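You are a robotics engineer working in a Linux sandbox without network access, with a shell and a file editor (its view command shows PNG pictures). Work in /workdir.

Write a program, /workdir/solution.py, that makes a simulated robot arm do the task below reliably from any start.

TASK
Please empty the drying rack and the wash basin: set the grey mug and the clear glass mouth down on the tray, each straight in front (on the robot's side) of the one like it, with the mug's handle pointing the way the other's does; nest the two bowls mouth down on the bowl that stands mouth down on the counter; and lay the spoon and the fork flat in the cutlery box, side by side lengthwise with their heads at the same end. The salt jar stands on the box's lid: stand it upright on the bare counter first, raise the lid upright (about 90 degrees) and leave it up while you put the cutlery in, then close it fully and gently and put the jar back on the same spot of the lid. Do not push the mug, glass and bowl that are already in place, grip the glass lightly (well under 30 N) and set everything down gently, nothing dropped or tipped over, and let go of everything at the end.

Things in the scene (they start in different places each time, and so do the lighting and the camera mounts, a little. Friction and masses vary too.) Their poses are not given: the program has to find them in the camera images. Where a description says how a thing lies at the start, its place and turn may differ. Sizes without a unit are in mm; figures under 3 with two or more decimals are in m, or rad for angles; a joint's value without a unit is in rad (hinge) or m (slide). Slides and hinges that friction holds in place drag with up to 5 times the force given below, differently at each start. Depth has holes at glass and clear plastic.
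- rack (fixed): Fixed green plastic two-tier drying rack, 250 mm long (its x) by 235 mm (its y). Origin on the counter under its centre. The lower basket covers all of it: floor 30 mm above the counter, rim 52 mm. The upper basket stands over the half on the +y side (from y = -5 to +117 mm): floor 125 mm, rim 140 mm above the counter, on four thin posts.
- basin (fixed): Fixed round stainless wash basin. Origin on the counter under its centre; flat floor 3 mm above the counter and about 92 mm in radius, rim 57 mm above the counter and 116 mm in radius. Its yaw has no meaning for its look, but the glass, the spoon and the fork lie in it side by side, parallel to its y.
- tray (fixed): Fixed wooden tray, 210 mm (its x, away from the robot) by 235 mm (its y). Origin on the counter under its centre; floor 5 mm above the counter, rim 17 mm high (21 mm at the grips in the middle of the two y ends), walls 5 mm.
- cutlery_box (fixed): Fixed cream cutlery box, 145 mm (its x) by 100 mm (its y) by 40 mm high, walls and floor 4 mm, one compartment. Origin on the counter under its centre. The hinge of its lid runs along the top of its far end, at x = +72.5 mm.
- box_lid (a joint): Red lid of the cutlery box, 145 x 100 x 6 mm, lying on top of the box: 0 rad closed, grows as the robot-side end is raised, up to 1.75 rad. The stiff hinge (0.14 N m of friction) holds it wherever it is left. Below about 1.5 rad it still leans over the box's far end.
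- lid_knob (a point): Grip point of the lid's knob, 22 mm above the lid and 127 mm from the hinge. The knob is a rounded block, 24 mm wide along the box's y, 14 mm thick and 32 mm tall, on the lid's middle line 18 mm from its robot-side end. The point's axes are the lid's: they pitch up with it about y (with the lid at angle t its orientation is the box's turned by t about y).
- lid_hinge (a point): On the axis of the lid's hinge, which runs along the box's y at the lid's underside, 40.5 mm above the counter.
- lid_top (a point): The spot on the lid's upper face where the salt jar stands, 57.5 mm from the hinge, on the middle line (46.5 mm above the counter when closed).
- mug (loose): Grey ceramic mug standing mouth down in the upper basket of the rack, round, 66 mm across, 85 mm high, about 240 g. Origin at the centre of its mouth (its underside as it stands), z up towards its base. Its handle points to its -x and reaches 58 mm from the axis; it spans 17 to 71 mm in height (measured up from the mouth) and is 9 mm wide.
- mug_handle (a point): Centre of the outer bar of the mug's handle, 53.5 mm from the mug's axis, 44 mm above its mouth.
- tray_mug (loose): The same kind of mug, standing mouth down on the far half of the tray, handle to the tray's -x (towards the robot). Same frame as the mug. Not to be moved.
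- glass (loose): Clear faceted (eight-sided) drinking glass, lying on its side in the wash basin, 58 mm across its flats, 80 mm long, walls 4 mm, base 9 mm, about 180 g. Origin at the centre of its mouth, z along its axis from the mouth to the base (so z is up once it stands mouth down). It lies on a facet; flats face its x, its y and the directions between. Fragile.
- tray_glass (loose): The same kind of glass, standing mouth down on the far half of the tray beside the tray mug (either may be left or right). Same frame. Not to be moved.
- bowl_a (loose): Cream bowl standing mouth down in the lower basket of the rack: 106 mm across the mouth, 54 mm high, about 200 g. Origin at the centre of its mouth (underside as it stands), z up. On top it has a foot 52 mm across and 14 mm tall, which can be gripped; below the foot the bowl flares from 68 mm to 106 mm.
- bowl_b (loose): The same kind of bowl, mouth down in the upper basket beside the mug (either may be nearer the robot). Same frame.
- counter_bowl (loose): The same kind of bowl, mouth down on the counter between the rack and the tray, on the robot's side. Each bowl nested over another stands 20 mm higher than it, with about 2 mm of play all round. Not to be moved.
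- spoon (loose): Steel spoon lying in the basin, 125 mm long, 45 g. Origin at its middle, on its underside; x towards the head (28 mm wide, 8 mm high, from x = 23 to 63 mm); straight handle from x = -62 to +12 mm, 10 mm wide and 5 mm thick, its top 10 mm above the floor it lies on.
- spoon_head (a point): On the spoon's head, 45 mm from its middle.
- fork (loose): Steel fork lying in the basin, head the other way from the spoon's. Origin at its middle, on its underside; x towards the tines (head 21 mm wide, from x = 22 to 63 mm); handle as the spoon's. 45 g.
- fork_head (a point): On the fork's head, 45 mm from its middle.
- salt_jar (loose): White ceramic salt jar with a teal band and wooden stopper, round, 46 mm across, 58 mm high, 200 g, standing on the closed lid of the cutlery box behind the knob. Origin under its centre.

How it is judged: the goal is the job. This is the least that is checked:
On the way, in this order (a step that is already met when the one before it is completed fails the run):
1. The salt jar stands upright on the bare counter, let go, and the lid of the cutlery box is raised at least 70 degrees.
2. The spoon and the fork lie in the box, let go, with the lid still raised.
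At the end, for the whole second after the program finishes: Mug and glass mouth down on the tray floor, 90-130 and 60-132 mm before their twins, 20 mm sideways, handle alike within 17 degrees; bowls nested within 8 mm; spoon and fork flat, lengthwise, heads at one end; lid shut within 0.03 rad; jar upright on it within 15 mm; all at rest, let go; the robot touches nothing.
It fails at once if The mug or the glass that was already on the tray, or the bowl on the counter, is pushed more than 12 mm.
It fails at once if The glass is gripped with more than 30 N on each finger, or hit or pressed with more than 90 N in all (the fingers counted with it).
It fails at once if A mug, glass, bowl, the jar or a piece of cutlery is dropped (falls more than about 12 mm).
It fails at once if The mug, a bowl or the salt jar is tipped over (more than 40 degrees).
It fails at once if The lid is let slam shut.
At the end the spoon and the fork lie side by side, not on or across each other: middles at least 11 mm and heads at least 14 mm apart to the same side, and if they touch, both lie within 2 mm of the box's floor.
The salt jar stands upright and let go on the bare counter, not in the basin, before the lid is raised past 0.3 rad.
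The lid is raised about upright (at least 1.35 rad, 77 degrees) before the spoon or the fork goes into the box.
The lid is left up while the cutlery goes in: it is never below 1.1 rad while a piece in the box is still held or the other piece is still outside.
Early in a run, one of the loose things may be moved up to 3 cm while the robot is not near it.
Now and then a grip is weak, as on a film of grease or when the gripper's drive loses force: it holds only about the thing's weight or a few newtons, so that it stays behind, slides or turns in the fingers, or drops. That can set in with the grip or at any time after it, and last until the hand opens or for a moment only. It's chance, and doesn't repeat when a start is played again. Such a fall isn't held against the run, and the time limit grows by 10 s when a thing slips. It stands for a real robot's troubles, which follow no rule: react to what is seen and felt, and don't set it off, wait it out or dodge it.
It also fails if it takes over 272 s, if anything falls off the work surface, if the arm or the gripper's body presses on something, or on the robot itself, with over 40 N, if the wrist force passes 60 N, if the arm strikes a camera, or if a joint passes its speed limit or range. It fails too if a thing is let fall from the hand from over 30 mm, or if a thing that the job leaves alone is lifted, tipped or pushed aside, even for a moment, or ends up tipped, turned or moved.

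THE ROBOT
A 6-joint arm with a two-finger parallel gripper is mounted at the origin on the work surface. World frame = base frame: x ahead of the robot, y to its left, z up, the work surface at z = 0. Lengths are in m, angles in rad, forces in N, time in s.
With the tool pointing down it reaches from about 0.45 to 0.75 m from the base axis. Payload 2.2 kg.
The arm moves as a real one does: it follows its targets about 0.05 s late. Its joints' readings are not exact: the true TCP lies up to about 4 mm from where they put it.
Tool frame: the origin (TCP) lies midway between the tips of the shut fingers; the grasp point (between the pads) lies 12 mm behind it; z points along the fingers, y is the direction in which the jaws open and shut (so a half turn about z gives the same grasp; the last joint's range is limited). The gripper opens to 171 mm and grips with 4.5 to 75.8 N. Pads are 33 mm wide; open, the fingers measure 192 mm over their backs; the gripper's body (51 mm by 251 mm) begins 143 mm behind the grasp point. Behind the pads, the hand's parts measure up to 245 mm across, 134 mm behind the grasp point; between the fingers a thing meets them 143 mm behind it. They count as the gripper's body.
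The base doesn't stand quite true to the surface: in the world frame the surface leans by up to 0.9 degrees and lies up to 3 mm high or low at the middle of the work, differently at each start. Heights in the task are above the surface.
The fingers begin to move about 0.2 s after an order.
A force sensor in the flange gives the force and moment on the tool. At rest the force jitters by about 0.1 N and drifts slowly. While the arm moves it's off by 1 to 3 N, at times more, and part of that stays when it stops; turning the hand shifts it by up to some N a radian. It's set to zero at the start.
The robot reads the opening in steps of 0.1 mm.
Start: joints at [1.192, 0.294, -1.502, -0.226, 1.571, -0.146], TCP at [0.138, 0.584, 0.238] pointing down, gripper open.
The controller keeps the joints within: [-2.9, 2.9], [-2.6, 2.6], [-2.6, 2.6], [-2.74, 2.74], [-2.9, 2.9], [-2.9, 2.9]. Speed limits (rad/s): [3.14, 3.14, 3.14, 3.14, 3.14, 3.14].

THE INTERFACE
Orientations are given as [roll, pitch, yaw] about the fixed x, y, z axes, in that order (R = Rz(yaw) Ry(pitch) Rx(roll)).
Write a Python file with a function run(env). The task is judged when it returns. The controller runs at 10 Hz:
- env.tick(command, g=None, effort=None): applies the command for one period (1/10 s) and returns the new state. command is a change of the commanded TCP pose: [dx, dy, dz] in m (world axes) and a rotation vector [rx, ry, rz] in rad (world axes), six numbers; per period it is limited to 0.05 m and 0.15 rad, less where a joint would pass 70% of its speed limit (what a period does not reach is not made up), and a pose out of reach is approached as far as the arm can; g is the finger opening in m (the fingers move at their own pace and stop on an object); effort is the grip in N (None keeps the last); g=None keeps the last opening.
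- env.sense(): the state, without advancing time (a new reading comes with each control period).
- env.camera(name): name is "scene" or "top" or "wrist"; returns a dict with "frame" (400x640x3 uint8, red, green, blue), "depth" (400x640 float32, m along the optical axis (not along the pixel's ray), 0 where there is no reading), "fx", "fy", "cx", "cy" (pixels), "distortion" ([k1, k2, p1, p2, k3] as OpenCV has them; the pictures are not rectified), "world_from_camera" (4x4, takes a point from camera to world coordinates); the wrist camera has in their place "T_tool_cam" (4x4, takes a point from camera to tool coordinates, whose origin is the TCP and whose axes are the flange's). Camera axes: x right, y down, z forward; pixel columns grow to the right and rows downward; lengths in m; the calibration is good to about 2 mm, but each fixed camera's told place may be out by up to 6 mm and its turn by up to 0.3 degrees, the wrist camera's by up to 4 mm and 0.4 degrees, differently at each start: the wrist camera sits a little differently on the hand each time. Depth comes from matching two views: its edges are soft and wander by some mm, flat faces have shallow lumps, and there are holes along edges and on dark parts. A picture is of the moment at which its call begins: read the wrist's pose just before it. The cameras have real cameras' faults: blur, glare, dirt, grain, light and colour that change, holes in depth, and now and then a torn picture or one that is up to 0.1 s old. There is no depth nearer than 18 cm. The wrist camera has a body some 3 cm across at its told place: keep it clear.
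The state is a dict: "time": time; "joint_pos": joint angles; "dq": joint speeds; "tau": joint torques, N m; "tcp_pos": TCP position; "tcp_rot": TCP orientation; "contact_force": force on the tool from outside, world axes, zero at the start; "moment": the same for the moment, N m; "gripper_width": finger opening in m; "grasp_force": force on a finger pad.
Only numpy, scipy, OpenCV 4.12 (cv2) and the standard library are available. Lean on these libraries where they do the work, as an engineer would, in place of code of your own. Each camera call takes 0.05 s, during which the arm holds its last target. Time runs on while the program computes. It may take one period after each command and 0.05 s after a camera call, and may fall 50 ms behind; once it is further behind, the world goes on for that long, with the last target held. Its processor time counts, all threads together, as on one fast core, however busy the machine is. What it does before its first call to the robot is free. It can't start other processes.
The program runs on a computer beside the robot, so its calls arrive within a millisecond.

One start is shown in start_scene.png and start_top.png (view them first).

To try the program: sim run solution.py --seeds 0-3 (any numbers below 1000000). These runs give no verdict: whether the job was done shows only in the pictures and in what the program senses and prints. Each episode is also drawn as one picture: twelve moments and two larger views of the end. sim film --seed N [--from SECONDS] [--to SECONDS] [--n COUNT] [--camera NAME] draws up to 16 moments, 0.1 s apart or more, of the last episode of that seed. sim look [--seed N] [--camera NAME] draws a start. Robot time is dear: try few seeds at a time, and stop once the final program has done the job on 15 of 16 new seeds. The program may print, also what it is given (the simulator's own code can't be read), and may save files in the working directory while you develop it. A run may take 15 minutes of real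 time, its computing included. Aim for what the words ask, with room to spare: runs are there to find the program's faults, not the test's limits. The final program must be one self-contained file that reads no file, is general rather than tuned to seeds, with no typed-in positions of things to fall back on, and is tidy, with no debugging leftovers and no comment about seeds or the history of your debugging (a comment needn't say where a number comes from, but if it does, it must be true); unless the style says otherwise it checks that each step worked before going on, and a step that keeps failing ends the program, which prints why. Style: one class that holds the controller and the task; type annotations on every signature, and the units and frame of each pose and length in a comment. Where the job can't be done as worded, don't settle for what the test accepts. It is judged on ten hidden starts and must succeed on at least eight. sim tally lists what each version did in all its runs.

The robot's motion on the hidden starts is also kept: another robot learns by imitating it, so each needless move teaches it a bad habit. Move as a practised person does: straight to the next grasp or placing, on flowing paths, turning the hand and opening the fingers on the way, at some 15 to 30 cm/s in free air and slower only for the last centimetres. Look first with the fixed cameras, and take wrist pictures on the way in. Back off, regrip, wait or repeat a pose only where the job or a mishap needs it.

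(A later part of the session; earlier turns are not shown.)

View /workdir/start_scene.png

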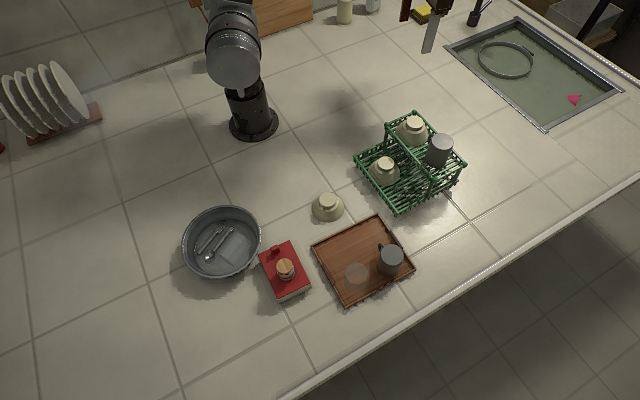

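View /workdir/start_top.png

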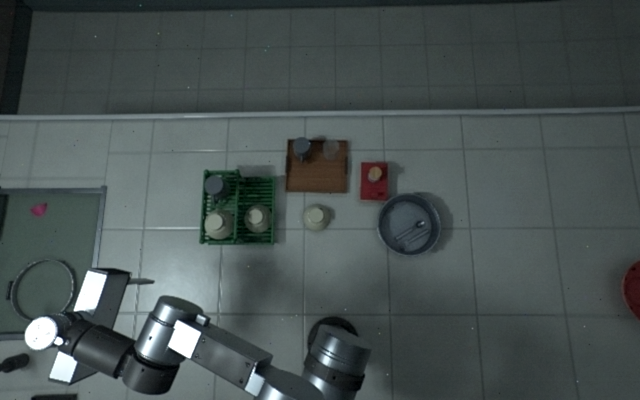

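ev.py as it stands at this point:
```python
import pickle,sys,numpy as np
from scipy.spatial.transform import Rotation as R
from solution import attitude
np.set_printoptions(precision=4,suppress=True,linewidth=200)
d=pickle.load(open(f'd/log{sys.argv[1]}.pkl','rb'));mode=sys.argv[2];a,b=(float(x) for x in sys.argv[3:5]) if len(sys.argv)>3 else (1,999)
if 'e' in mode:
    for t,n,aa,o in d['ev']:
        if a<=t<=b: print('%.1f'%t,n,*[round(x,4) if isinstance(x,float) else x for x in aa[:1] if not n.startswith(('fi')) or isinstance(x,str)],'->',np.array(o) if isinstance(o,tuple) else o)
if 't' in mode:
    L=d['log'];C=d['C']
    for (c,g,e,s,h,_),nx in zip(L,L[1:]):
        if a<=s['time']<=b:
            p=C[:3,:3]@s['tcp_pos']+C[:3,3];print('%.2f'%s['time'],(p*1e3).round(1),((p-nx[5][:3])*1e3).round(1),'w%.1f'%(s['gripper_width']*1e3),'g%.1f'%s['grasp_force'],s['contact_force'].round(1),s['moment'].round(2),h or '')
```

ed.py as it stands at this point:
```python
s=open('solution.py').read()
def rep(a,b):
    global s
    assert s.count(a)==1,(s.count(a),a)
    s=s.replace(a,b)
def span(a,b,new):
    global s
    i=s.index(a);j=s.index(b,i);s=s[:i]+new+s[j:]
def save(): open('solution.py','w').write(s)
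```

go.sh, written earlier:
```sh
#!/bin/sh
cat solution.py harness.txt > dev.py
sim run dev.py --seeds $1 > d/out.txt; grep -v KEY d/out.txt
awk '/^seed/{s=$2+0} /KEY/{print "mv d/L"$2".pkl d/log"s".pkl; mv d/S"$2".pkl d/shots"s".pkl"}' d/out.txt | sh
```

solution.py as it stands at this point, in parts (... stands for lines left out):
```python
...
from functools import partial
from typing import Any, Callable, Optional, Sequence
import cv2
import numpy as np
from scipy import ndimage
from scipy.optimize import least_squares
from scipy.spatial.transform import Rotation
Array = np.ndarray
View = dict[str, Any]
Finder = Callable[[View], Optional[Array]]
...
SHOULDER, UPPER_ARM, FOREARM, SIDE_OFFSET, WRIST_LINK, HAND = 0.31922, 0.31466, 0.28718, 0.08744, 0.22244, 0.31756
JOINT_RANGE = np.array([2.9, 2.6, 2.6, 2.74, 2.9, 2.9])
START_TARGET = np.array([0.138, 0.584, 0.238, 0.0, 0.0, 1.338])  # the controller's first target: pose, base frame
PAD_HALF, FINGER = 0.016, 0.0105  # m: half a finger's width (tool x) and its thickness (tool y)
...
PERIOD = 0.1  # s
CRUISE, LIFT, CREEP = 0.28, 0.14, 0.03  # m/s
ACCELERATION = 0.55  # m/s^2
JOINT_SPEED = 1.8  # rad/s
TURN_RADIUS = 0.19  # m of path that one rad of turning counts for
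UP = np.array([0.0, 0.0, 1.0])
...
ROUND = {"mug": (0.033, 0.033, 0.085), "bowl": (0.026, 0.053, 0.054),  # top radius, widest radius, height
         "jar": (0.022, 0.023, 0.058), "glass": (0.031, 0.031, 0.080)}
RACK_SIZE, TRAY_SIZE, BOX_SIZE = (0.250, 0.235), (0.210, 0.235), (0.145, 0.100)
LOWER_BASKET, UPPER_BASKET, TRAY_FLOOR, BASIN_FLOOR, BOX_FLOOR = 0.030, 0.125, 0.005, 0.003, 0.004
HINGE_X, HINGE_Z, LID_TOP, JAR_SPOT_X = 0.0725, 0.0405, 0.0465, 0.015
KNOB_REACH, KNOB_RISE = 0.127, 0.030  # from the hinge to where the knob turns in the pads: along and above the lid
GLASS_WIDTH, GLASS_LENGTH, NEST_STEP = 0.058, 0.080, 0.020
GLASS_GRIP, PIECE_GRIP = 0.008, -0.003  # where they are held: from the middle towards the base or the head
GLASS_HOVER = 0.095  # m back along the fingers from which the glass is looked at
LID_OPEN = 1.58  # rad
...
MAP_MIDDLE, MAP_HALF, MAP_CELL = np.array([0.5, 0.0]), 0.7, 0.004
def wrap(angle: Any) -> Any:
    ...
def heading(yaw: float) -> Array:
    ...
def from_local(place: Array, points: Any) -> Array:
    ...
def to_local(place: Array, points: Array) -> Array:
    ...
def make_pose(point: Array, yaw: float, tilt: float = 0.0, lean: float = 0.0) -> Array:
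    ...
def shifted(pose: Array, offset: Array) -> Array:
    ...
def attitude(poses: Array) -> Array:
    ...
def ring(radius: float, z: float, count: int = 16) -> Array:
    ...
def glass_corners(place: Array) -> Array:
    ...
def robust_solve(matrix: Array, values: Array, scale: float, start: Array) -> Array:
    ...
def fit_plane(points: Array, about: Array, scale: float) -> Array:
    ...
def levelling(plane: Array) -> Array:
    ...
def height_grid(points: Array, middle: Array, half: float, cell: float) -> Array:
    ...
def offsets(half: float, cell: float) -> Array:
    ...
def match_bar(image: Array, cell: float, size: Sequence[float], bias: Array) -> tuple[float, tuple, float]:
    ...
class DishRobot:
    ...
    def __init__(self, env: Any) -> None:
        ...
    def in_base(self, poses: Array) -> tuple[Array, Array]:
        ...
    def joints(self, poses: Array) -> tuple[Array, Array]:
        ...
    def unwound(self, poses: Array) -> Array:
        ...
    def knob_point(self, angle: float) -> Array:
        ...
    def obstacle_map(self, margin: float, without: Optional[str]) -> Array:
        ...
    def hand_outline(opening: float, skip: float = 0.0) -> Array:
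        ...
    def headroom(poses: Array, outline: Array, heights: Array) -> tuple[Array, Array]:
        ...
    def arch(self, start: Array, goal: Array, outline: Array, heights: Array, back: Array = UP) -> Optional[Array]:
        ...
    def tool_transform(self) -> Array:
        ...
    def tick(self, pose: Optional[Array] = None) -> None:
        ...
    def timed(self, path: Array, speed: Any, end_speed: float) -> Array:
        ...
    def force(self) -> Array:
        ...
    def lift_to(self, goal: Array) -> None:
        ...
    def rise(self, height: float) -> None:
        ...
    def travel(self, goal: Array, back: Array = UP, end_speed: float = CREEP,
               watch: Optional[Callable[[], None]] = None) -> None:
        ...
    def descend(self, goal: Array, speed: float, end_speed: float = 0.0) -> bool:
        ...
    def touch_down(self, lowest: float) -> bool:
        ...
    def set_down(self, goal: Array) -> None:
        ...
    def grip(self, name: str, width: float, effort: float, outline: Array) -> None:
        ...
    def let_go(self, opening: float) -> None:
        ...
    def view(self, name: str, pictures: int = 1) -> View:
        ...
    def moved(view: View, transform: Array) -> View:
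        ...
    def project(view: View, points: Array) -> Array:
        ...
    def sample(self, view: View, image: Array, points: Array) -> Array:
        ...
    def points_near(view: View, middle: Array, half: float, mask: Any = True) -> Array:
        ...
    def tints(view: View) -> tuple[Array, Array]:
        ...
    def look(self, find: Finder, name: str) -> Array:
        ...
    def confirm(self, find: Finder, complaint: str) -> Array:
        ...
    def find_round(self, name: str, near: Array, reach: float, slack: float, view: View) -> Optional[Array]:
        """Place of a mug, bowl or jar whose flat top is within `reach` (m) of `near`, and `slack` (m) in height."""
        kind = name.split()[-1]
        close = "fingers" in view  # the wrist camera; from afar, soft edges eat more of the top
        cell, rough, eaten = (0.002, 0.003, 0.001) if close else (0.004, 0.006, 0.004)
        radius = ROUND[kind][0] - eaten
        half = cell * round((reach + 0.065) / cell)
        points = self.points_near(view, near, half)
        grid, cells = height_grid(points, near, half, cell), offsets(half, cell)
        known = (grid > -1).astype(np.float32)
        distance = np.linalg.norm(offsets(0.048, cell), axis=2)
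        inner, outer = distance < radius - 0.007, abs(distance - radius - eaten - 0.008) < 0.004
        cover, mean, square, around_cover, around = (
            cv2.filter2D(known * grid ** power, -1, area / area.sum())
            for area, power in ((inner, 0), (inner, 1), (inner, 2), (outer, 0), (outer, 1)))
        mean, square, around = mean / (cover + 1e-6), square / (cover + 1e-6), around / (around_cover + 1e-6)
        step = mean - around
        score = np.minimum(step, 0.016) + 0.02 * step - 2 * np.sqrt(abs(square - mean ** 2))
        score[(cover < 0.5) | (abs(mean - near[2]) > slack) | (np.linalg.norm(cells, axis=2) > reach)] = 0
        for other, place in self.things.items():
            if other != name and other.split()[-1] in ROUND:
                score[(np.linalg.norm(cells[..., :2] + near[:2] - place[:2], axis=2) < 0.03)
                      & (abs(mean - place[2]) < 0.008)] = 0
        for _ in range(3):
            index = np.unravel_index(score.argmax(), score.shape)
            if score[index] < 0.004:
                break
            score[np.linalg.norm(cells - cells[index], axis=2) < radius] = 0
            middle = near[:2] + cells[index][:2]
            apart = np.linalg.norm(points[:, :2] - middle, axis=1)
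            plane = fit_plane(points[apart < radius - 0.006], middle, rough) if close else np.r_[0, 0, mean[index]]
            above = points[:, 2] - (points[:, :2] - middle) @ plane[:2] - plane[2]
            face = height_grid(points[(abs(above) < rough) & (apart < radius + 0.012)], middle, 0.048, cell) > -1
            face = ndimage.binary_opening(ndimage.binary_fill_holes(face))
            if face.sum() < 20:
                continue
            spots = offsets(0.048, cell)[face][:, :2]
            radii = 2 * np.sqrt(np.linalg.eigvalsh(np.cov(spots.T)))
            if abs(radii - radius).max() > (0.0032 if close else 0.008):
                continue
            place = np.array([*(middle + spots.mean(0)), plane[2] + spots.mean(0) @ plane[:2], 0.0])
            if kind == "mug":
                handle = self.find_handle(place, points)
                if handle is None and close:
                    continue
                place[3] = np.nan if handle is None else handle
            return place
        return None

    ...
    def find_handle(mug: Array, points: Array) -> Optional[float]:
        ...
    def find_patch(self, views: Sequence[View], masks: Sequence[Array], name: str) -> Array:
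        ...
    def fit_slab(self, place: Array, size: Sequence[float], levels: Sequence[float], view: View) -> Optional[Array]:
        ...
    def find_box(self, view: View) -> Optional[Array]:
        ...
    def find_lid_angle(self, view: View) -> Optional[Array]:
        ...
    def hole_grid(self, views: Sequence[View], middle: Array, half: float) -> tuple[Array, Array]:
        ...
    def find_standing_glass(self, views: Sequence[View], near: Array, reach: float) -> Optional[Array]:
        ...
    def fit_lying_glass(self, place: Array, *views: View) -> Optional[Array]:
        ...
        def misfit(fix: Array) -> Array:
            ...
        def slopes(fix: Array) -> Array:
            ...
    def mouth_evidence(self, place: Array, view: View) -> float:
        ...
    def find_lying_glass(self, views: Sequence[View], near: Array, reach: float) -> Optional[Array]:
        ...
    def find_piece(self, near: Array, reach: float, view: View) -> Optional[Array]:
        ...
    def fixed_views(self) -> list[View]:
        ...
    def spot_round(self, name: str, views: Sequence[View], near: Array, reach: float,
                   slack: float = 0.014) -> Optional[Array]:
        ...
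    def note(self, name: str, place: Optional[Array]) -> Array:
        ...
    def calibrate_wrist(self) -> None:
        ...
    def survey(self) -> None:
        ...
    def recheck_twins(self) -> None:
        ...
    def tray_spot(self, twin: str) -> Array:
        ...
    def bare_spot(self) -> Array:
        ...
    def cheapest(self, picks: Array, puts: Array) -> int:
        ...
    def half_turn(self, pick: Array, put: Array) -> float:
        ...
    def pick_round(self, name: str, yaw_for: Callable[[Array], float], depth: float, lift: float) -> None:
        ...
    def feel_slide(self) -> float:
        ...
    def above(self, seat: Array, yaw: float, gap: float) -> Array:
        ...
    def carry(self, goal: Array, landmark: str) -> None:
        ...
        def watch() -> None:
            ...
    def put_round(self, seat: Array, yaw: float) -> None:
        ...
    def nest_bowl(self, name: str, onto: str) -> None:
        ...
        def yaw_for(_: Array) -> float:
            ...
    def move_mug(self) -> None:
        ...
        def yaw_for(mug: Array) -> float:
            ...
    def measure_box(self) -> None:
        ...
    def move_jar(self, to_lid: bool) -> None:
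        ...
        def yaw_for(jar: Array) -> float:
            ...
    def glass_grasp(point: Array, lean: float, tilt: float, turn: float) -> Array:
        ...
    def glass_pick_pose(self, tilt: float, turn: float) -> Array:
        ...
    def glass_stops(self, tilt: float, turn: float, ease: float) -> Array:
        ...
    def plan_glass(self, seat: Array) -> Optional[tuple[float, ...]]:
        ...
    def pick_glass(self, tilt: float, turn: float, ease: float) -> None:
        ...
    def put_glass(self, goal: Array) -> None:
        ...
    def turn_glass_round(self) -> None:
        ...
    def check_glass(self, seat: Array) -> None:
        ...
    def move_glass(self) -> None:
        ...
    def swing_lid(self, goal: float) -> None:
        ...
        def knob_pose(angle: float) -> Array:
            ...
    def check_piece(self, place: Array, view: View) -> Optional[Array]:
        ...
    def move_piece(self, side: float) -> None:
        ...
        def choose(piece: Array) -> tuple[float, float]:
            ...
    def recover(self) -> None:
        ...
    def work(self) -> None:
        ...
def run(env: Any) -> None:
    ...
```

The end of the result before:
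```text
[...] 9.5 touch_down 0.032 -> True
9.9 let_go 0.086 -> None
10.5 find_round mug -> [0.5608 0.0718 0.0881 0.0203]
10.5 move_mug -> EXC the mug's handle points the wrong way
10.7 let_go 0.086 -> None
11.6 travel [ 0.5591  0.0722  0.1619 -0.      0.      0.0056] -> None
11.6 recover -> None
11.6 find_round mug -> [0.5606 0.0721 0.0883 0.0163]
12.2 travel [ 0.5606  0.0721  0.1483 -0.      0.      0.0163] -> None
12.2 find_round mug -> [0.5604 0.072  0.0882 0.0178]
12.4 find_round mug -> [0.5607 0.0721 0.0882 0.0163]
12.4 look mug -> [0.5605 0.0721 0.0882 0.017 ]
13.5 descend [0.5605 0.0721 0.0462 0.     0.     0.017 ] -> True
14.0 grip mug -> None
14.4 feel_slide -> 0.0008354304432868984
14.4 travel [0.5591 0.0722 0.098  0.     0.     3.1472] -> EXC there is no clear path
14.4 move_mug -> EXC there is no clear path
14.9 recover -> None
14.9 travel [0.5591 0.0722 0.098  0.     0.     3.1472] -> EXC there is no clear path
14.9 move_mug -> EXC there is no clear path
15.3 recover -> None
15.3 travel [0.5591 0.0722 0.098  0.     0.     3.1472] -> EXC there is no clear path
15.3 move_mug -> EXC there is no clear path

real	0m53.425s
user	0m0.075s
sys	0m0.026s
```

```bash
cd /workdir; python3 ev.py 3 t 7.9 10.5; python3 - <<'E'
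from ed import *
rep('''                handle = self.find_handle(place, points)
''','''                own = np.ones(len(points), bool)
                if name == "mug" and "tray mug" in self.things:
                    own = np.linalg.norm(points[:, :2] - self.things["tray mug"][:2], axis=1) > 0.075
                handle = self.find_handle(place, points[own])
''')
save()
E
time ./go.sh 3; python3 ev.py 3 e 10 300 | grep -v -e let_go -e travel
```

```text
7.97 [561.1  83.1 140. ] [ 3.   4.1 12.1] w65.7 g20.0 [-0.6 -2.5 -2.8] [-0.17  0.01 -0.02] mug
8.07 [559.3  73.8 122.5] [ 2.1  1.2 10.9] w65.7 g20.0 [ 1.3 -4.2 -3.1] [-0.25  0.04 -0.03] mug
8.18 [558.3  70.1 106.6] [ 1.3 -0.8  8.6] w65.7 g20.0 [ 0.4 -4.9 -4.4] [-0.26  0.09 -0.03] mug
8.32 [559.9  70.8  95.4] [ 1.8 -0.7  9.7] w65.7 g20.0 [ 1.  -1.5 -0.2] [ 0.14 -0.09 -0.02] mug
8.43 [562.8  71.1  84.7] [ 3.7 -1.1 10.1] w65.7 g20.0 [ 0.6 -4.  -2.6] [-0.09  0.02 -0.02] mug
8.53 [560.4  71.6  72. ] [ 1.3 -0.5  5.3] w65.7 g20.0 [ 0.1 -2.6 -4.8] [-0.08  0.18 -0.03] mug
8.62 [560.9  71.7  65.4] [ 1.8 -0.5  4.5] w65.7 g20.0 [-0.  -2.2 -3.1] [-0.08  0.08 -0.02] mug
8.72 [560.7  71.8  60.2] [ 1.6 -0.4  3.6] w65.7 g20.0 [ 0.5 -2.1 -3.8] [-0.08  0.09 -0.01] mug
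8.82 [560.2  72.   56.3] [ 1.  -0.2  2.3] w65.7 g20.0 [-0.6 -2.2 -3.9] [-0.07  0.09 -0.02] mug
8.93 [560.   72.   54.1] [ 0.8 -0.2  1.4] w65.7 g20.0 [ 0.  -2.6 -3.6] [-0.06  0.08 -0.03] mug
9.03 [560.3  72.1  53.3] [ 1.1 -0.1  1.9] w65.7 g20.0 [ 0.7 -2.  -3. ] [-0.06  0.04 -0.02] mug
9.12 [560.1  72.   51.8] [ 1.  -0.2  1.7] w65.7 g20.0 [ 0.4 -2.8 -2.8] [-0.06  0.04 -0.03] mug
9.22 [559.8  72.   50.1] [ 0.7 -0.2  1.3] w65.7 g20.0 [-0.1 -2.2 -3. ] [-0.07  0.06 -0.03] mug
9.32 [559.7  72.   48.7] [ 0.6 -0.2  1.2] w65.7 g20.0 [-0.6 -2.5 -3. ] [-0.07  0.05 -0.02] mug
9.43 [559.7  72.   47.3] [ 0.6 -0.2  1.1] w65.7 g20.0 [-0.3 -2.5 -2.8] [-0.07  0.04 -0.01] mug
9.53 [560.7  71.9  47. ] [ 1.6 -0.3  2.1] w65.7 g20.0 [-1.5 -2.4  3.7] [-0.13  0.5  -0.06] mug
9.62 [561.4  71.9  47. ] [ 2.2 -0.3  2.1] w65.7 g20.0 [-1.8 -1.7  6. ] [-0.18  0.62 -0.05] 
9.72 [561.4  71.9  47. ] [ 2.2 -0.3  2.1] w65.7 g20.0 [-1.9 -2.   6.2] [-0.19  0.62 -0.06] 
9.82 [560.   71.9  45.6] [ 0.8 -0.3  0.7] w73.5 g0.0 [-0.2 -2.5 -1.5] [-0.09  0.11 -0.02] 
9.93 [560.2  72.   45.8] [ 1.1 -0.2  0.9] w83.7 g0.0 [ 0.6 -2.5 -0. ] [-0.06  0.02 -0.02] 
10.03 [558.1  71.9  45.4] [-1.  -0.3 -3.3] w85.8 g0.0 [-0.1 -1.6 -2.4] [-0.07  0.09 -0.01] 
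10.12 [557.5  72.   50.1] [-1.7 -0.2 -4.8] w86.0 g0.0 [-0.6 -1.8 -2. ] [-0.07  0.1  -0.03] 
10.22 [558.3  72.   59.7] [-0.9 -0.2 -6. ] w86.0 g0.0 [ 0.3 -3.3 -1.7] [-0.1   0.1  -0.02] 
10.32 [559.2  72.1  72.6] [ 0.1 -0.1 -5.1] w86.0 g0.0 [-0.9 -3.4 -1.3] [-0.06  0.05 -0.03] 
10.43 [559.5  72.1  85.4] [ 0.4 -0.1 -4.4] w86.0 g0.0 [-1.4 -3.1 -1.4] [-0.04  0.04 -0.02] 
seed 3: stopped at 75.38 s: the program stopped with an error, or used up its computing time (75.38 s, 0.17 s of it while the program computed)
  peaks (forces smoothed over 0.04 s; joint_speed as a share of its limit): {'wrist_N': 18.32, 'joint_speed': 0.57}
  printed:
    Traceback (most recent call last):
      File "/workdir/dev.py", line 1253, in run
        pickle.dump(e.shots,open('d/S%d.pkl'%k,'wb'))
        ~~~~~~~~~~~^^^^^^^^^^^^^^^^^^^^^^^^^^^^^^^^^^
    OSError: [Errno 27] File too large
    Done after 75.4 s.
seed 3 drawn, picture: /workdir/pics/film_24_3.png
1 run
10.5 find_round mug -> [0.5607 0.0718 0.0881 3.1436]
10.5 move_mug -> None
12.4 find_round upper bowl -> [0.4767 0.344  0.1783 0.    ]
12.6 find_round upper bowl -> [0.4764 0.3443 0.1783 0.    ]
12.6 look upper bowl -> [0.4766 0.3441 0.1783 0.    ]
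13.5 descend [ 0.4766  0.3441  0.1668  0.      0.     -1.3   ] -> True
14.1 grip upper bowl -> None
14.5 feel_slide -> 0.0008480334430932997
14.6 find_round tray mug -> [0.6688 0.0708 0.0924 3.0418]
14.6 find_round tray mug -> [0.6632 0.0696 0.0901 2.9859]
14.6 find_standing_glass -> [ 0.6664 -0.0337  0.085   0.    ]
15.1 find_round counter bowl -> [0.4149 0.0995 0.0526 0.    ]
15.2 find_round counter bowl -> [0.4154 0.0997 0.0525 0.    ]
15.4 find_round counter bowl -> [0.4157 0.0994 0.0526 0.    ]
16.1 feel_slide -> 0.000834873855113983
16.8 descend [ 0.4154  0.0995  0.0671  0.      0.     -1.3   ] -> True
17.4 touch_down 0.0451 -> True
18.1 find_round upper bowl -> [0.4176 0.0998 0.0722 0.    ]
18.1 nest_bowl upper bowl -> None
19.2 find_round lower bowl -> [0.5795 0.2226 0.0826 0.    ]
19.4 find_round lower bowl -> [0.5798 0.2228 0.0826 0.    ]
19.4 look lower bowl -> [0.5796 0.2227 0.0826 0.    ]
20.3 descend [ 0.5796  0.2227  0.0711  0.      0.     -1.3   ] -> True
20.9 grip lower bowl -> None
21.3 feel_slide -> 0.0007325438559055326
21.4 find_round tray mug -> [0.6666 0.0723 0.0918 3.0989]
21.4 find_round tray mug -> [0.6625 0.0712 0.089  3.0818]
21.4 find_standing_glass -> [ 0.6664 -0.0337  0.085   0.    ]
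22.5 feel_slide -> 0.0006703836619853971
23.1 descend [ 0.4176  0.0998  0.0867  0.      0.     -1.3   ] -> True
23.7 touch_down 0.0647 -> True
24.4 find_round lower bowl -> [0.4202 0.0999 0.0921 0.    ]
24.4 nest_bowl lower bowl -> None
26.6 find_box -> [ 0.5567 -0.1773 -0.0024  0.0633]
26.7 find_box -> [ 0.5568 -0.1774 -0.0024  0.0616]
26.7 look box -> [ 0.5568 -0.1773 -0.0024  0.0624]
26.8 find_round jar -> [ 0.5704 -0.1739  0.1021  0.    ]
26.9 find_round jar -> [ 0.5707 -0.1737  0.1021  0.    ]
26.9 look jar -> [ 0.5706 -0.1738  0.1021  0.    ]
28.1 descend [ 0.5706 -0.1738  0.0661  0.      0.      3.204 ] -> True
28.6 grip jar -> None
28.9 feel_slide -> 0.0008497030138969394
29.7 feel_slide -> 0.0009193473160266849
30.3 descend [ 0.6    -0.296   0.0256  0.      0.     -3.0792] -> True
30.9 touch_down 0.0036 -> True
31.8 find_round jar -> [ 0.6009 -0.2972  0.0553  0.    ]
31.8 move_jar -> None
31.8 plan_glass [ 0.5597 -0.0362  0.0026] -> [0.5236 0.     0.     4.0143]
33.9 fit_lying_glass -> [ 0.4062 -0.3217  0.0296  5.5733]
34.1 fit_lying_glass -> [ 0.4061 -0.3215  0.0296  5.5664]
34.1 look glass -> [ 0.4062 -0.3216  0.0296  5.5698]
35.2 descend [ 0.41   -0.3249  0.0244  0.3426  0.3959 -0.7134] -> True
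35.7 grip lying glass -> None
38.9 descend [ 0.563  -0.0322  0.0536  0.8022 -0.6731  7.1558] -> True
39.7 touch_down 0.0316 -> True
40.7 check_glass [ 0.5597 -0.0362  0.0026] -> None
40.7 move_glass -> None
42.7 descend [ 0.5024 -0.1807  0.0591 -0.      0.      0.0624] -> True
43.3 grip knob -> None
45.6 find_lid_angle -> 1.4882699134762571
46.1 swing_lid 1.58 -> None
47.9 find_piece -> [ 0.3665 -0.3693  0.0002 -0.6962]
48.0 find_piece -> [ 0.3668 -0.3696  0.0002 -0.6972]
48.0 look cutlery -> [ 0.3667 -0.3695  0.0002 -0.6967]
49.2 descend [ 0.3644 -0.3676  0.0027 -0.      0.     -0.6967] -> True
49.7 grip piece -> None
53.4 descend [ 0.5527 -0.1605  0.0101  0.      0.      0.0624] -> True
54.0 touch_down -0.0119 -> True
54.8 check_piece [ 0.5557 -0.1603  0.0016  0.0624] -> [ 0.5557 -0.1603  0.0016  0.0624]
54.8 move_piece 0.017 -> None
56.4 find_piece -> [ 0.3431 -0.3931  0.0001  2.4298]
56.6 find_piece -> [ 0.3431 -0.3931  0.0002  2.4359]
56.6 look cutlery -> [ 0.3431 -0.3931  0.0002  2.4329]
57.7 descend [ 0.3454 -0.3951  0.0027 -0.      0.      5.5745] -> True
58.2 grip piece -> None
61.6 descend [ 0.5548 -0.1945  0.0101  0.      0.      3.204 ] -> True
62.2 touch_down -0.0119 -> True
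63.0 check_piece [ 0.5578 -0.1943  0.0016  0.0624] -> [ 0.5578 -0.1943  0.0016  0.0624]
63.0 move_piece -0.017 -> None
64.8 descend [ 0.6485 -0.1716  0.1582 -0.      0.      3.204 ] -> True
65.4 grip knob -> None
68.0 touch_down 0.0515 -> False
68.4 find_lid_angle -> 0.005582998657905649
68.8 swing_lid 0.0 -> None
69.8 find_round jar -> [ 0.601  -0.2978  0.0553  0.    ]
70.0 find_round jar -> [ 0.601  -0.298   0.0553  0.    ]
70.0 look jar -> [ 0.601  -0.2979  0.0553  0.    ]
71.1 descend [ 0.601  -0.2979  0.0193  0.      0.      3.204 ] -> True
71.6 grip jar -> None
71.9 feel_slide -> 0.0007851288318634006
72.8 feel_slide -> 0.0007942930459976169
73.3 descend [ 0.5717 -0.1764  0.0721  0.      0.     -3.0792] -> True
73.9 touch_down 0.0501 -> True
74.8 find_round jar -> [ 0.5728 -0.178   0.102   0.    ]
74.8 move_jar -> None
75.4 descend [ 0.5717 -0.1764  0.1403  0.      0.     -3.0792] -> True

real	2m55.163s
user	0m0.055s
sys	0m0.034s
```

View /workdir/pics/film_24_3.png

```bash
cd /workdir; python3 ev.py 3 t 17.1 17.9;echo; python3 ev.py 3 t 43 45.8;echo; python3 ev.py 3 t 49.1 49.9; echo; python3 ev.py 3 t 53.7 54.4; echo; python3 ev.py 3 t 65.2 68.5; sim film --seed 3 --from 33 --to 68.5 --n 16 --camera wrist
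```

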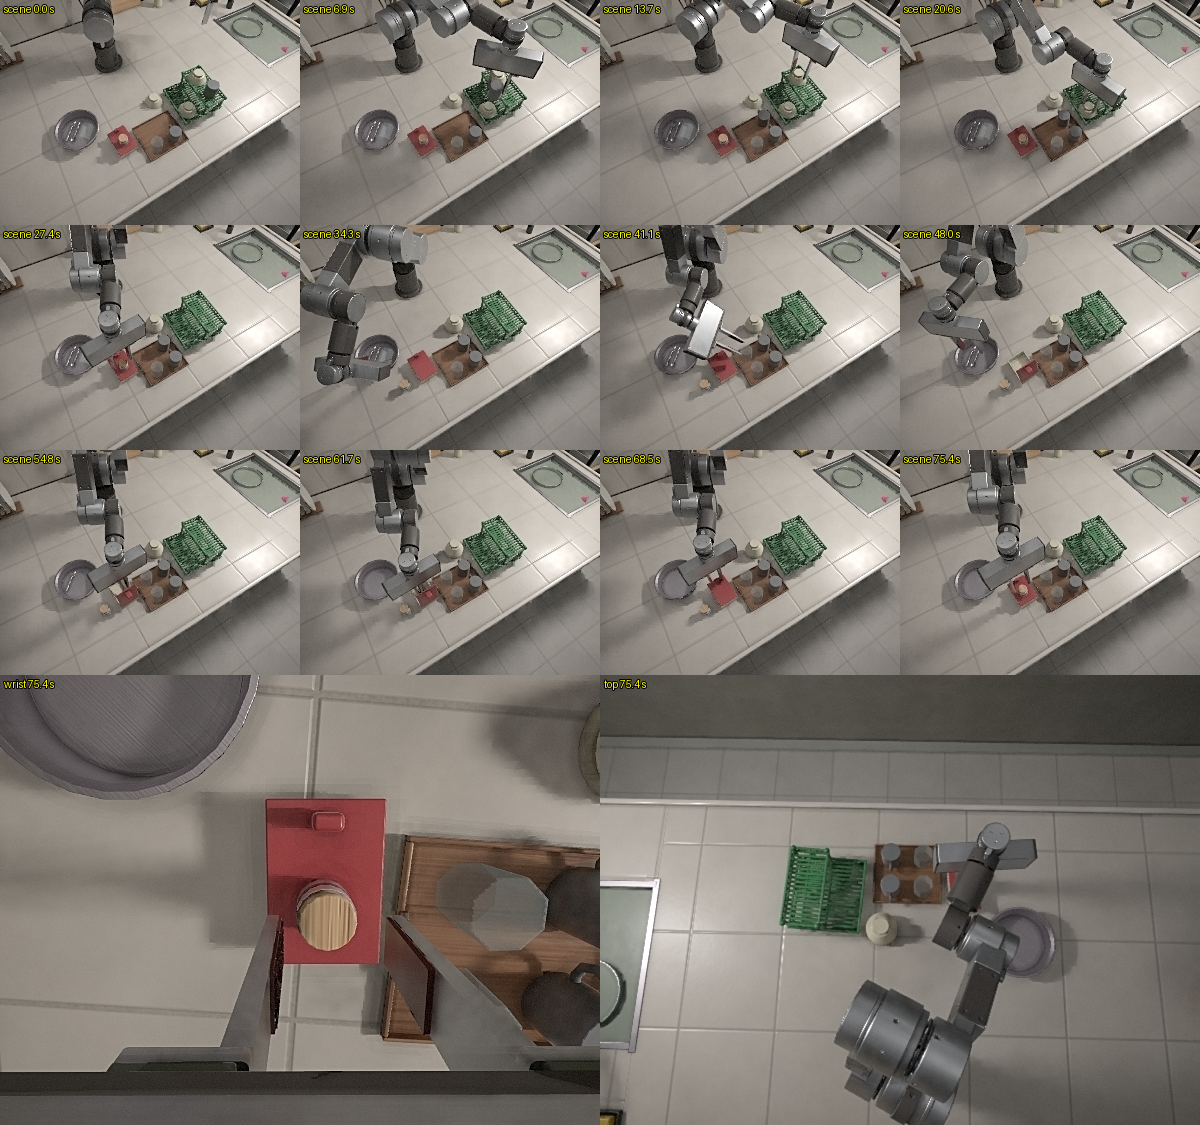

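```text
17.18 [416.2  99.6  63.3] [0.8 0.1 1.4] w51.5 g20.0 [-1.  -2.2 -2.8] [-0.05  0.07 -0.01] upper bowl
17.27 [416.1  99.6  61.8] [0.7 0.  1.3] w51.5 g20.0 [-1.2 -3.7 -3. ] [-0.08  0.07 -0.02] upper bowl
17.38 [417.1  99.5  61.3] [1.7 0.  2. ] w51.5 g20.0 [-3.9 -3.1  6.6] [-0.12  0.85 -0.04] upper bowl
17.48 [418.   99.5  61.3] [ 2.6 -0.   2. ] w51.5 g20.0 [-4.2 -3.2  9.6] [-0.14  0.95 -0.03] 
17.57 [418.   99.5  61.3] [ 2.6 -0.   2. ] w51.5 g20.0 [-4.2 -3.   9.1] [-0.15  0.89 -0.04] 
17.68 [416.2  99.5  59.9] [ 0.7 -0.1  0.6] w59.3 g0.0 [-2.2 -3.7 -1.2] [-0.08  0.15 -0.02] 
17.77 [416.4  99.4  60.1] [ 0.9 -0.1  0.8] w69.6 g0.0 [-1.1 -2.8 -1. ] [-0.06  0.07 -0.02] 
17.88 [414.2  99.1  59.9] [-1.3 -0.4 -3.3] w71.7 g0.0 [-2.2 -3.1 -2.1] [-0.14  0.12 -0.02] 

43.02 [ 502.4 -180.7   59.2] [0.1 0.  0. ] w38.1 g0.0 [-0.1 -2.6 -1. ] [-0.07  0.05 -0.02] 
43.12 [ 502.4 -180.7   59.2] [0.  0.  0.1] w26.0 g0.0 [ 0.1 -2.1 -0.9] [-0.05  0.07 -0.02] 
43.23 [ 502.4 -181.    59.3] [ 0.  -0.3  0.2] w23.8 g20.0 [ 2.1 -3.8 -2.4] [-0.55 -0.38 -0.  ] 
43.33 [ 502.4 -181.1   59.3] [ 0.  -0.3  0.2] w23.8 g20.0 [ 2.1 -4.  -2.8] [-0.57 -0.49  0.01] 
43.42 [ 502.5 -181.    60. ] [-0.5 -0.3 -1.7] w23.8 g20.0 [ 5.1 -5.6 -8.2] [-0.99 -1.37  0.01] knob
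43.52 [ 503.2 -181.    63. ] [-0.5 -0.4 -1.4] w23.8 g20.0 [ 4.6 -4.6 -8.8] [-0.91 -0.95 -0.03] knob
43.62 [ 504.  -180.9   66.4] [-1.2 -0.4 -2.9] w23.8 g20.0 [  6.6  -6.6 -10.2] [-1.13 -1.27 -0.05] knob
43.73 [ 505.6 -180.8   72.1] [-2.  -0.4 -3.9] w23.8 g20.0 [ 3.5 -5.2 -9.1] [-1.09 -0.99 -0.03] knob
43.83 [ 508.1 -180.6   79.4] [-3.1 -0.5 -5.1] w23.8 g20.0 [  2.9  -6.4 -10.7] [-1.13 -0.78 -0.03] knob
43.92 [ 512.  -180.4   88.6] [-5.  -0.6 -6.9] w23.8 g20.0 [  1.8  -6.4 -10.6] [-1.15 -0.43 -0.02] knob
44.02 [ 518.3 -180.    99.9] [-6.6 -0.7 -7.5] w23.8 g20.0 [-0.5 -5.  -7.9] [-0.83  0.55 -0.02] knob
44.12 [ 526.7 -179.4  111.4] [-7.4 -0.7 -7. ] w23.8 g20.0 [-3.3 -3.3 -5.8] [-0.45  1.44  0.  ] knob
44.23 [ 536.1 -178.7  121.6] [-8.3 -0.7 -6.6] w23.8 g20.0 [-5.2 -4.2 -6.8] [-0.43  1.51  0.01] knob
44.33 [ 547.3 -178.   131.4] [-8.4 -0.6 -5.5] w23.8 g20.0 [-7.  -1.4 -2.9] [ 0.01  2.18 -0.  ] knob
44.42 [ 559.1 -177.2  139.4] [-8.8 -0.6 -4.9] w23.8 g20.0 [-8.1 -0.8  1. ] [ 0.29  2.82 -0.01] knob
44.52 [ 572.2 -176.3  146.4] [-8.7 -0.5 -3.9] w23.8 g20.0 [-9.3 -0.1  1.6] [ 0.54  2.91 -0.01] knob
44.62 [ 586.1 -175.3  152.1] [-8.3 -0.3 -2.8] w23.8 g20.0 [-7.6  1.4  3.7] [ 0.73  2.83 -0.01] knob
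44.73 [ 600.5 -174.3  156.3] [-7.8 -0.2 -1.6] w23.8 g20.0 [-8.9 -0.4  5.2] [ 0.84  2.72 -0.03] knob
44.83 [ 615.3 -173.2  159.1] [-7.2 -0.  -0.4] w23.8 g20.0 [-6.9  0.3  6.4] [ 0.9   2.5  -0.03] knob
44.92 [ 630.3 -172.2  160.3] [-6.5  0.1  0.9] w23.8 g20.0 [-6.7  1.1  7.4] [ 0.94  2.24 -0.03] knob
45.02 [ 644.6 -171.1  159.9] [-4.9  0.4  1.9] w23.8 g20.0 [-6.2  2.5  9.3] [ 0.97  1.93 -0.04] knob
45.12 [ 655.4 -170.4  158.7] [-1.1  0.7  2. ] w23.8 g20.0 [-3.5  1.1  9.3] [ 0.96  1.56 -0.04] knob
45.23 [ 660.6 -170.   157.8] [0.4 0.9 1.9] w23.8 g20.0 [-3.9  0.7 10.1] [ 0.9   1.48 -0.03] knob
45.33 [ 662.4 -169.8  157.4] [2.2 1.  1.6] w23.8 g20.0 [-1.4  1.   7.2] [ 0.66  0.57 -0.02] 
45.42 [ 662.4 -169.8  157.4] [2.2 1.  1.6] w23.8 g20.0 [-1.7  1.4  8.3] [ 0.7   0.73 -0.01] 
45.52 [ 660.  -170.3  154.5] [-0.3  0.5 -1.4] w31.6 g0.0 [-0.6 -2.8 -1.6] [-0.1   0.09 -0.02] 
45.62 [ 660.3 -169.9  155.2] [ 0.1  0.9 -0.7] w42.9 g0.0 [ 0.4 -1.7 -0.3] [-0.03  0.02 -0.02] 
45.77 [ 658.8 -169.9  154.5] [-1.4  1.  -4.5] w45.8 g0.0 [-0.  -2.6 -2.1] [-0.06  0.09 -0.03] 

49.17 [ 365.2 -368.3    4.7] [ 0.8 -0.8  2. ] w24.1 g0.0 [-0.7 -3.9 -0.5] [-0.07  0.07 -0.04] 
49.27 [ 364.8 -367.8    3. ] [ 0.4 -0.3  0.3] w24.1 g0.0 [-1.1 -2.8 -0.8] [-0.03  0.11 -0.01] 
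49.38 [ 365.1 -368.1    3.4] [ 0.7 -0.5  0.7] w23.9 g0.0 [-0.7 -3.4  0.8] [-0.1   0.04 -0.03] 
49.48 [ 364.9 -367.8    3.2] [ 0.6 -0.3  0.5] w16.1 g0.0 [-0.4 -2.5  0.4] [-0.07  0.06 -0.01] 
49.58 [ 365.  -368.     3.3] [ 0.6 -0.4  0.6] w9.9 g16.0 [-0.2 -3.3 -0. ] [-0.09  0.05 -0.02] 
49.67 [ 365.  -368.     3.3] [ 0.6 -0.4  0.6] w9.9 g16.0 [-0.  -3.1  0. ] [-0.11  0.05 -0.03] 
49.77 [ 364.3 -367.2    3.7] [-0.   0.3 -1.7] w9.9 g16.0 [-1.2 -3.2 -2. ] [-0.07  0.13 -0.02] piece
49.88 [ 363.9 -366.6    7.7] [-0.4  1.  -3.9] w9.9 g16.0 [-1.9 -3.9 -2.8] [-0.04  0.16 -0.02] piece

53.77 [ 553.4 -160.8    6.2] [ 0.7 -0.3  1.3] w9.9 g16.0 [ 0.8 -3.1 -0.6] [-0.07  0.06 -0.04] piece
53.88 [ 553.3 -160.8    4.8] [ 0.6 -0.2  1.2] w9.9 g16.0 [-0.1 -2.6 -1.3] [-0.06  0.06 -0.02] piece
53.98 [ 554.3 -161.3    4.6] [ 1.6 -0.8  2.3] w9.9 g16.0 [-1.5 -1.9  7.3] [ 0.12  0.52 -0.01] piece
54.08 [ 554.9 -161.7    4.6] [ 2.2 -1.1  2.2] w9.9 g16.0 [-2.2 -2.1 10. ] [ 0.11  0.53 -0.  ] 
54.17 [ 554.9 -161.6    4.6] [ 2.2 -1.1  2.2] w9.9 g16.0 [-2.2 -2.2 10.2] [ 0.11  0.55 -0.  ] 
54.27 [ 552.9 -159.8    2.5] [0.2 0.7 0.2] w17.3 g7.6 [-11.1   5.7  14.3] [ 2.28  3.3  -0.09] 
54.38 [ 551.6 -160.5    2.9] [-1.1  0.1 -3.3] w20.6 g0.0 [-0.2 -2.7 -1.8] [-0.1   0.22 -0.02] 

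65.28 [ 649.1 -170.7  158.6] [0.6 0.8 0.4] w23.9 g20.0 [-5.6  1.2  1.5] [0.78 0.81 0.  ] 
65.38 [ 649.1 -170.7  158.6] [0.6 0.9 0.4] w23.9 g20.0 [-5.8  1.2  1.8] [ 0.65  0.88 -0.01] 
65.47 [ 648.3 -170.7  158.7] [3.9 1.1 0. ] w23.9 g20.0 [ 3.7 -1.5 -3.2] [-0.14 -1.86 -0.05] knob
65.58 [ 641.8 -171.2  159.5] [ 6.2  1.2 -0. ] w23.9 g20.0 [ 5.6 -1.3 -4. ] [-0.14 -2.01 -0.05] knob
65.67 [ 630.2 -172.   160.1] [8.6 1.2 0.7] w23.9 g20.0 [ 6.5 -0.6 -5.1] [-0.2  -2.13 -0.05] knob
65.78 [ 615.3 -173.1  159.6] [8.4 1.1 1.9] w23.9 g20.0 [ 5.6 -2.3 -7.4] [-0.36 -2.3  -0.03] knob
65.88 [ 600.9 -174.1  157.8] [8.5 1.  3.5] w23.9 g20.0 [ 6.6 -0.5 -4.8] [-0.26 -2.46 -0.04] knob
65.97 [ 587.6 -175.1  154.6] [9.3 0.9 5.3] w23.9 g23.9 [ 7.7 -3.  -5.5] [-0.34 -3.17 -0.05] knob
66.08 [ 574.9 -176.   149.9] [10.   0.8  7.2] w23.9 g23.2 [ 4.8 -1.1 -2.6] [ 0.02 -2.71 -0.05] knob
66.17 [ 563.  -176.9  143.9] [10.6  0.7  9.3] w23.9 g21.9 [0.6 3.6 7.1] [ 0.75 -1.39 -0.04] knob
66.28 [ 551.5 -177.8  136.1] [10.5  0.5 10.9] w23.9 g20.3 [-6.6  4.6 15.3] [ 1.68  0.68 -0.  ] knob
66.38 [ 540.  -178.6  125.6] [ 9.4  0.3 11.2] w23.9 g20.0 [-9.8  7.7 16.2] [1.82 1.67 0.01] knob
66.47 [ 529.5 -179.3  113.6] [ 8.   0.2 11. ] w23.9 g20.0 [-9.   5.1 11.7] [1.55 1.47 0.01] knob
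66.58 [ 521.  -179.9  101.2] [ 6.9  0.  11.1] w23.9 g20.0 [-9.3  4.1 11.3] [1.54 1.64 0.01] knob
66.67 [ 513.9 -180.4   88.6] [ 4.7 -0.1  8.6] w23.9 g20.0 [-8.7  3.6  8.4] [1.08 1.14 0.02] knob
66.78 [ 509.7 -180.7   79.1] [ 3.5 -0.2  6.9] w23.9 g20.0 [-8.8  2.9  7.8] [1.06 1.2  0.03] knob
66.88 [ 507.3 -180.8   72.5] [ 2.7 -0.2  5.1] w23.9 g20.0 [-8.1  2.5  5.6] [0.99 1.11 0.03] knob
66.97 [ 506.1 -180.9   68.6] [ 2.5 -0.3  4.4] w23.9 g20.0 [-7.5  3.   7.5] [1.11 1.32 0.03] knob
67.08 [ 505.5 -180.9   66.4] [ 1.9 -0.3  3.5] w23.9 g20.0 [-8.7  2.9  6.9] [1.12 1.51 0.05] knob
67.17 [ 505.2 -181.    65.2] [ 1.6 -0.4  3.6] w23.9 g20.0 [-11.1   4.2   7.2] [1.35 2.14 0.04] knob
67.28 [ 504.9 -181.    63.7] [ 1.3 -0.4  3.4] w23.9 g20.0 [-12.6   3.4   7.9] [1.36 2.37 0.04] knob
67.38 [ 504.7 -181.    62.2] [ 1.  -0.4  3.2] w23.9 g20.0 [-12.8   4.4   8.3] [1.38 2.53 0.04] knob
67.47 [ 504.4 -181.    60.7] [ 0.8 -0.4  3. ] w23.9 g20.0 [-13.4   4.2   7.5] [1.37 2.68 0.04] knob
67.58 [ 504.2 -181.1   59.3] [ 0.6 -0.4  2.9] w23.9 g20.0 [-12.9   5.2   7.6] [1.39 2.79 0.05] knob
67.67 [ 504.  -181.1   57.8] [ 0.4 -0.4  2.7] w23.9 g20.0 [-14.1   4.1   8. ] [1.39 2.88 0.04] knob
67.78 [ 503.9 -181.1   56.4] [ 0.2 -0.5  2.6] w23.9 g20.0 [-14.1   4.3   6.8] [1.4  2.96 0.05] knob
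67.88 [ 503.7 -181.1   55. ] [ 0.1 -0.4  2.5] w23.9 g20.0 [-14.4   4.5   6.5] [1.39 3.02 0.03] knob
67.97 [ 503.6 -181.1   53.6] [-0.1 -0.5  2.4] w23.9 g20.0 [-15.    5.    7.6] [1.4  3.08 0.03] knob
68.08 [ 503.5 -181.1   52.7] [-0.2 -0.5  1.5] w23.9 g20.0 [-13.4   4.3   6.6] [1.27 2.77 0.03] 
68.17 [ 503.5 -181.1   52.7] [-0.2 -0.5  1.5] w23.9 g20.0 [-13.2   4.4   6. ] [1.22 2.7  0.03] 
68.28 [ 505.6 -182.3   54.5] [ 1.9 -1.6  3.3] w31.7 g0.0 [-2.5 -1.   1. ] [-0.13  0.07  0.01] 
68.38 [ 505.  -181.6   53.4] [ 1.3 -0.9  2.2] w42.9 g0.0 [-3.3 -0.4 -0.8] [-0.01  0.1   0.  ] 
picture: /workdir/pics/part_0_3.png
```

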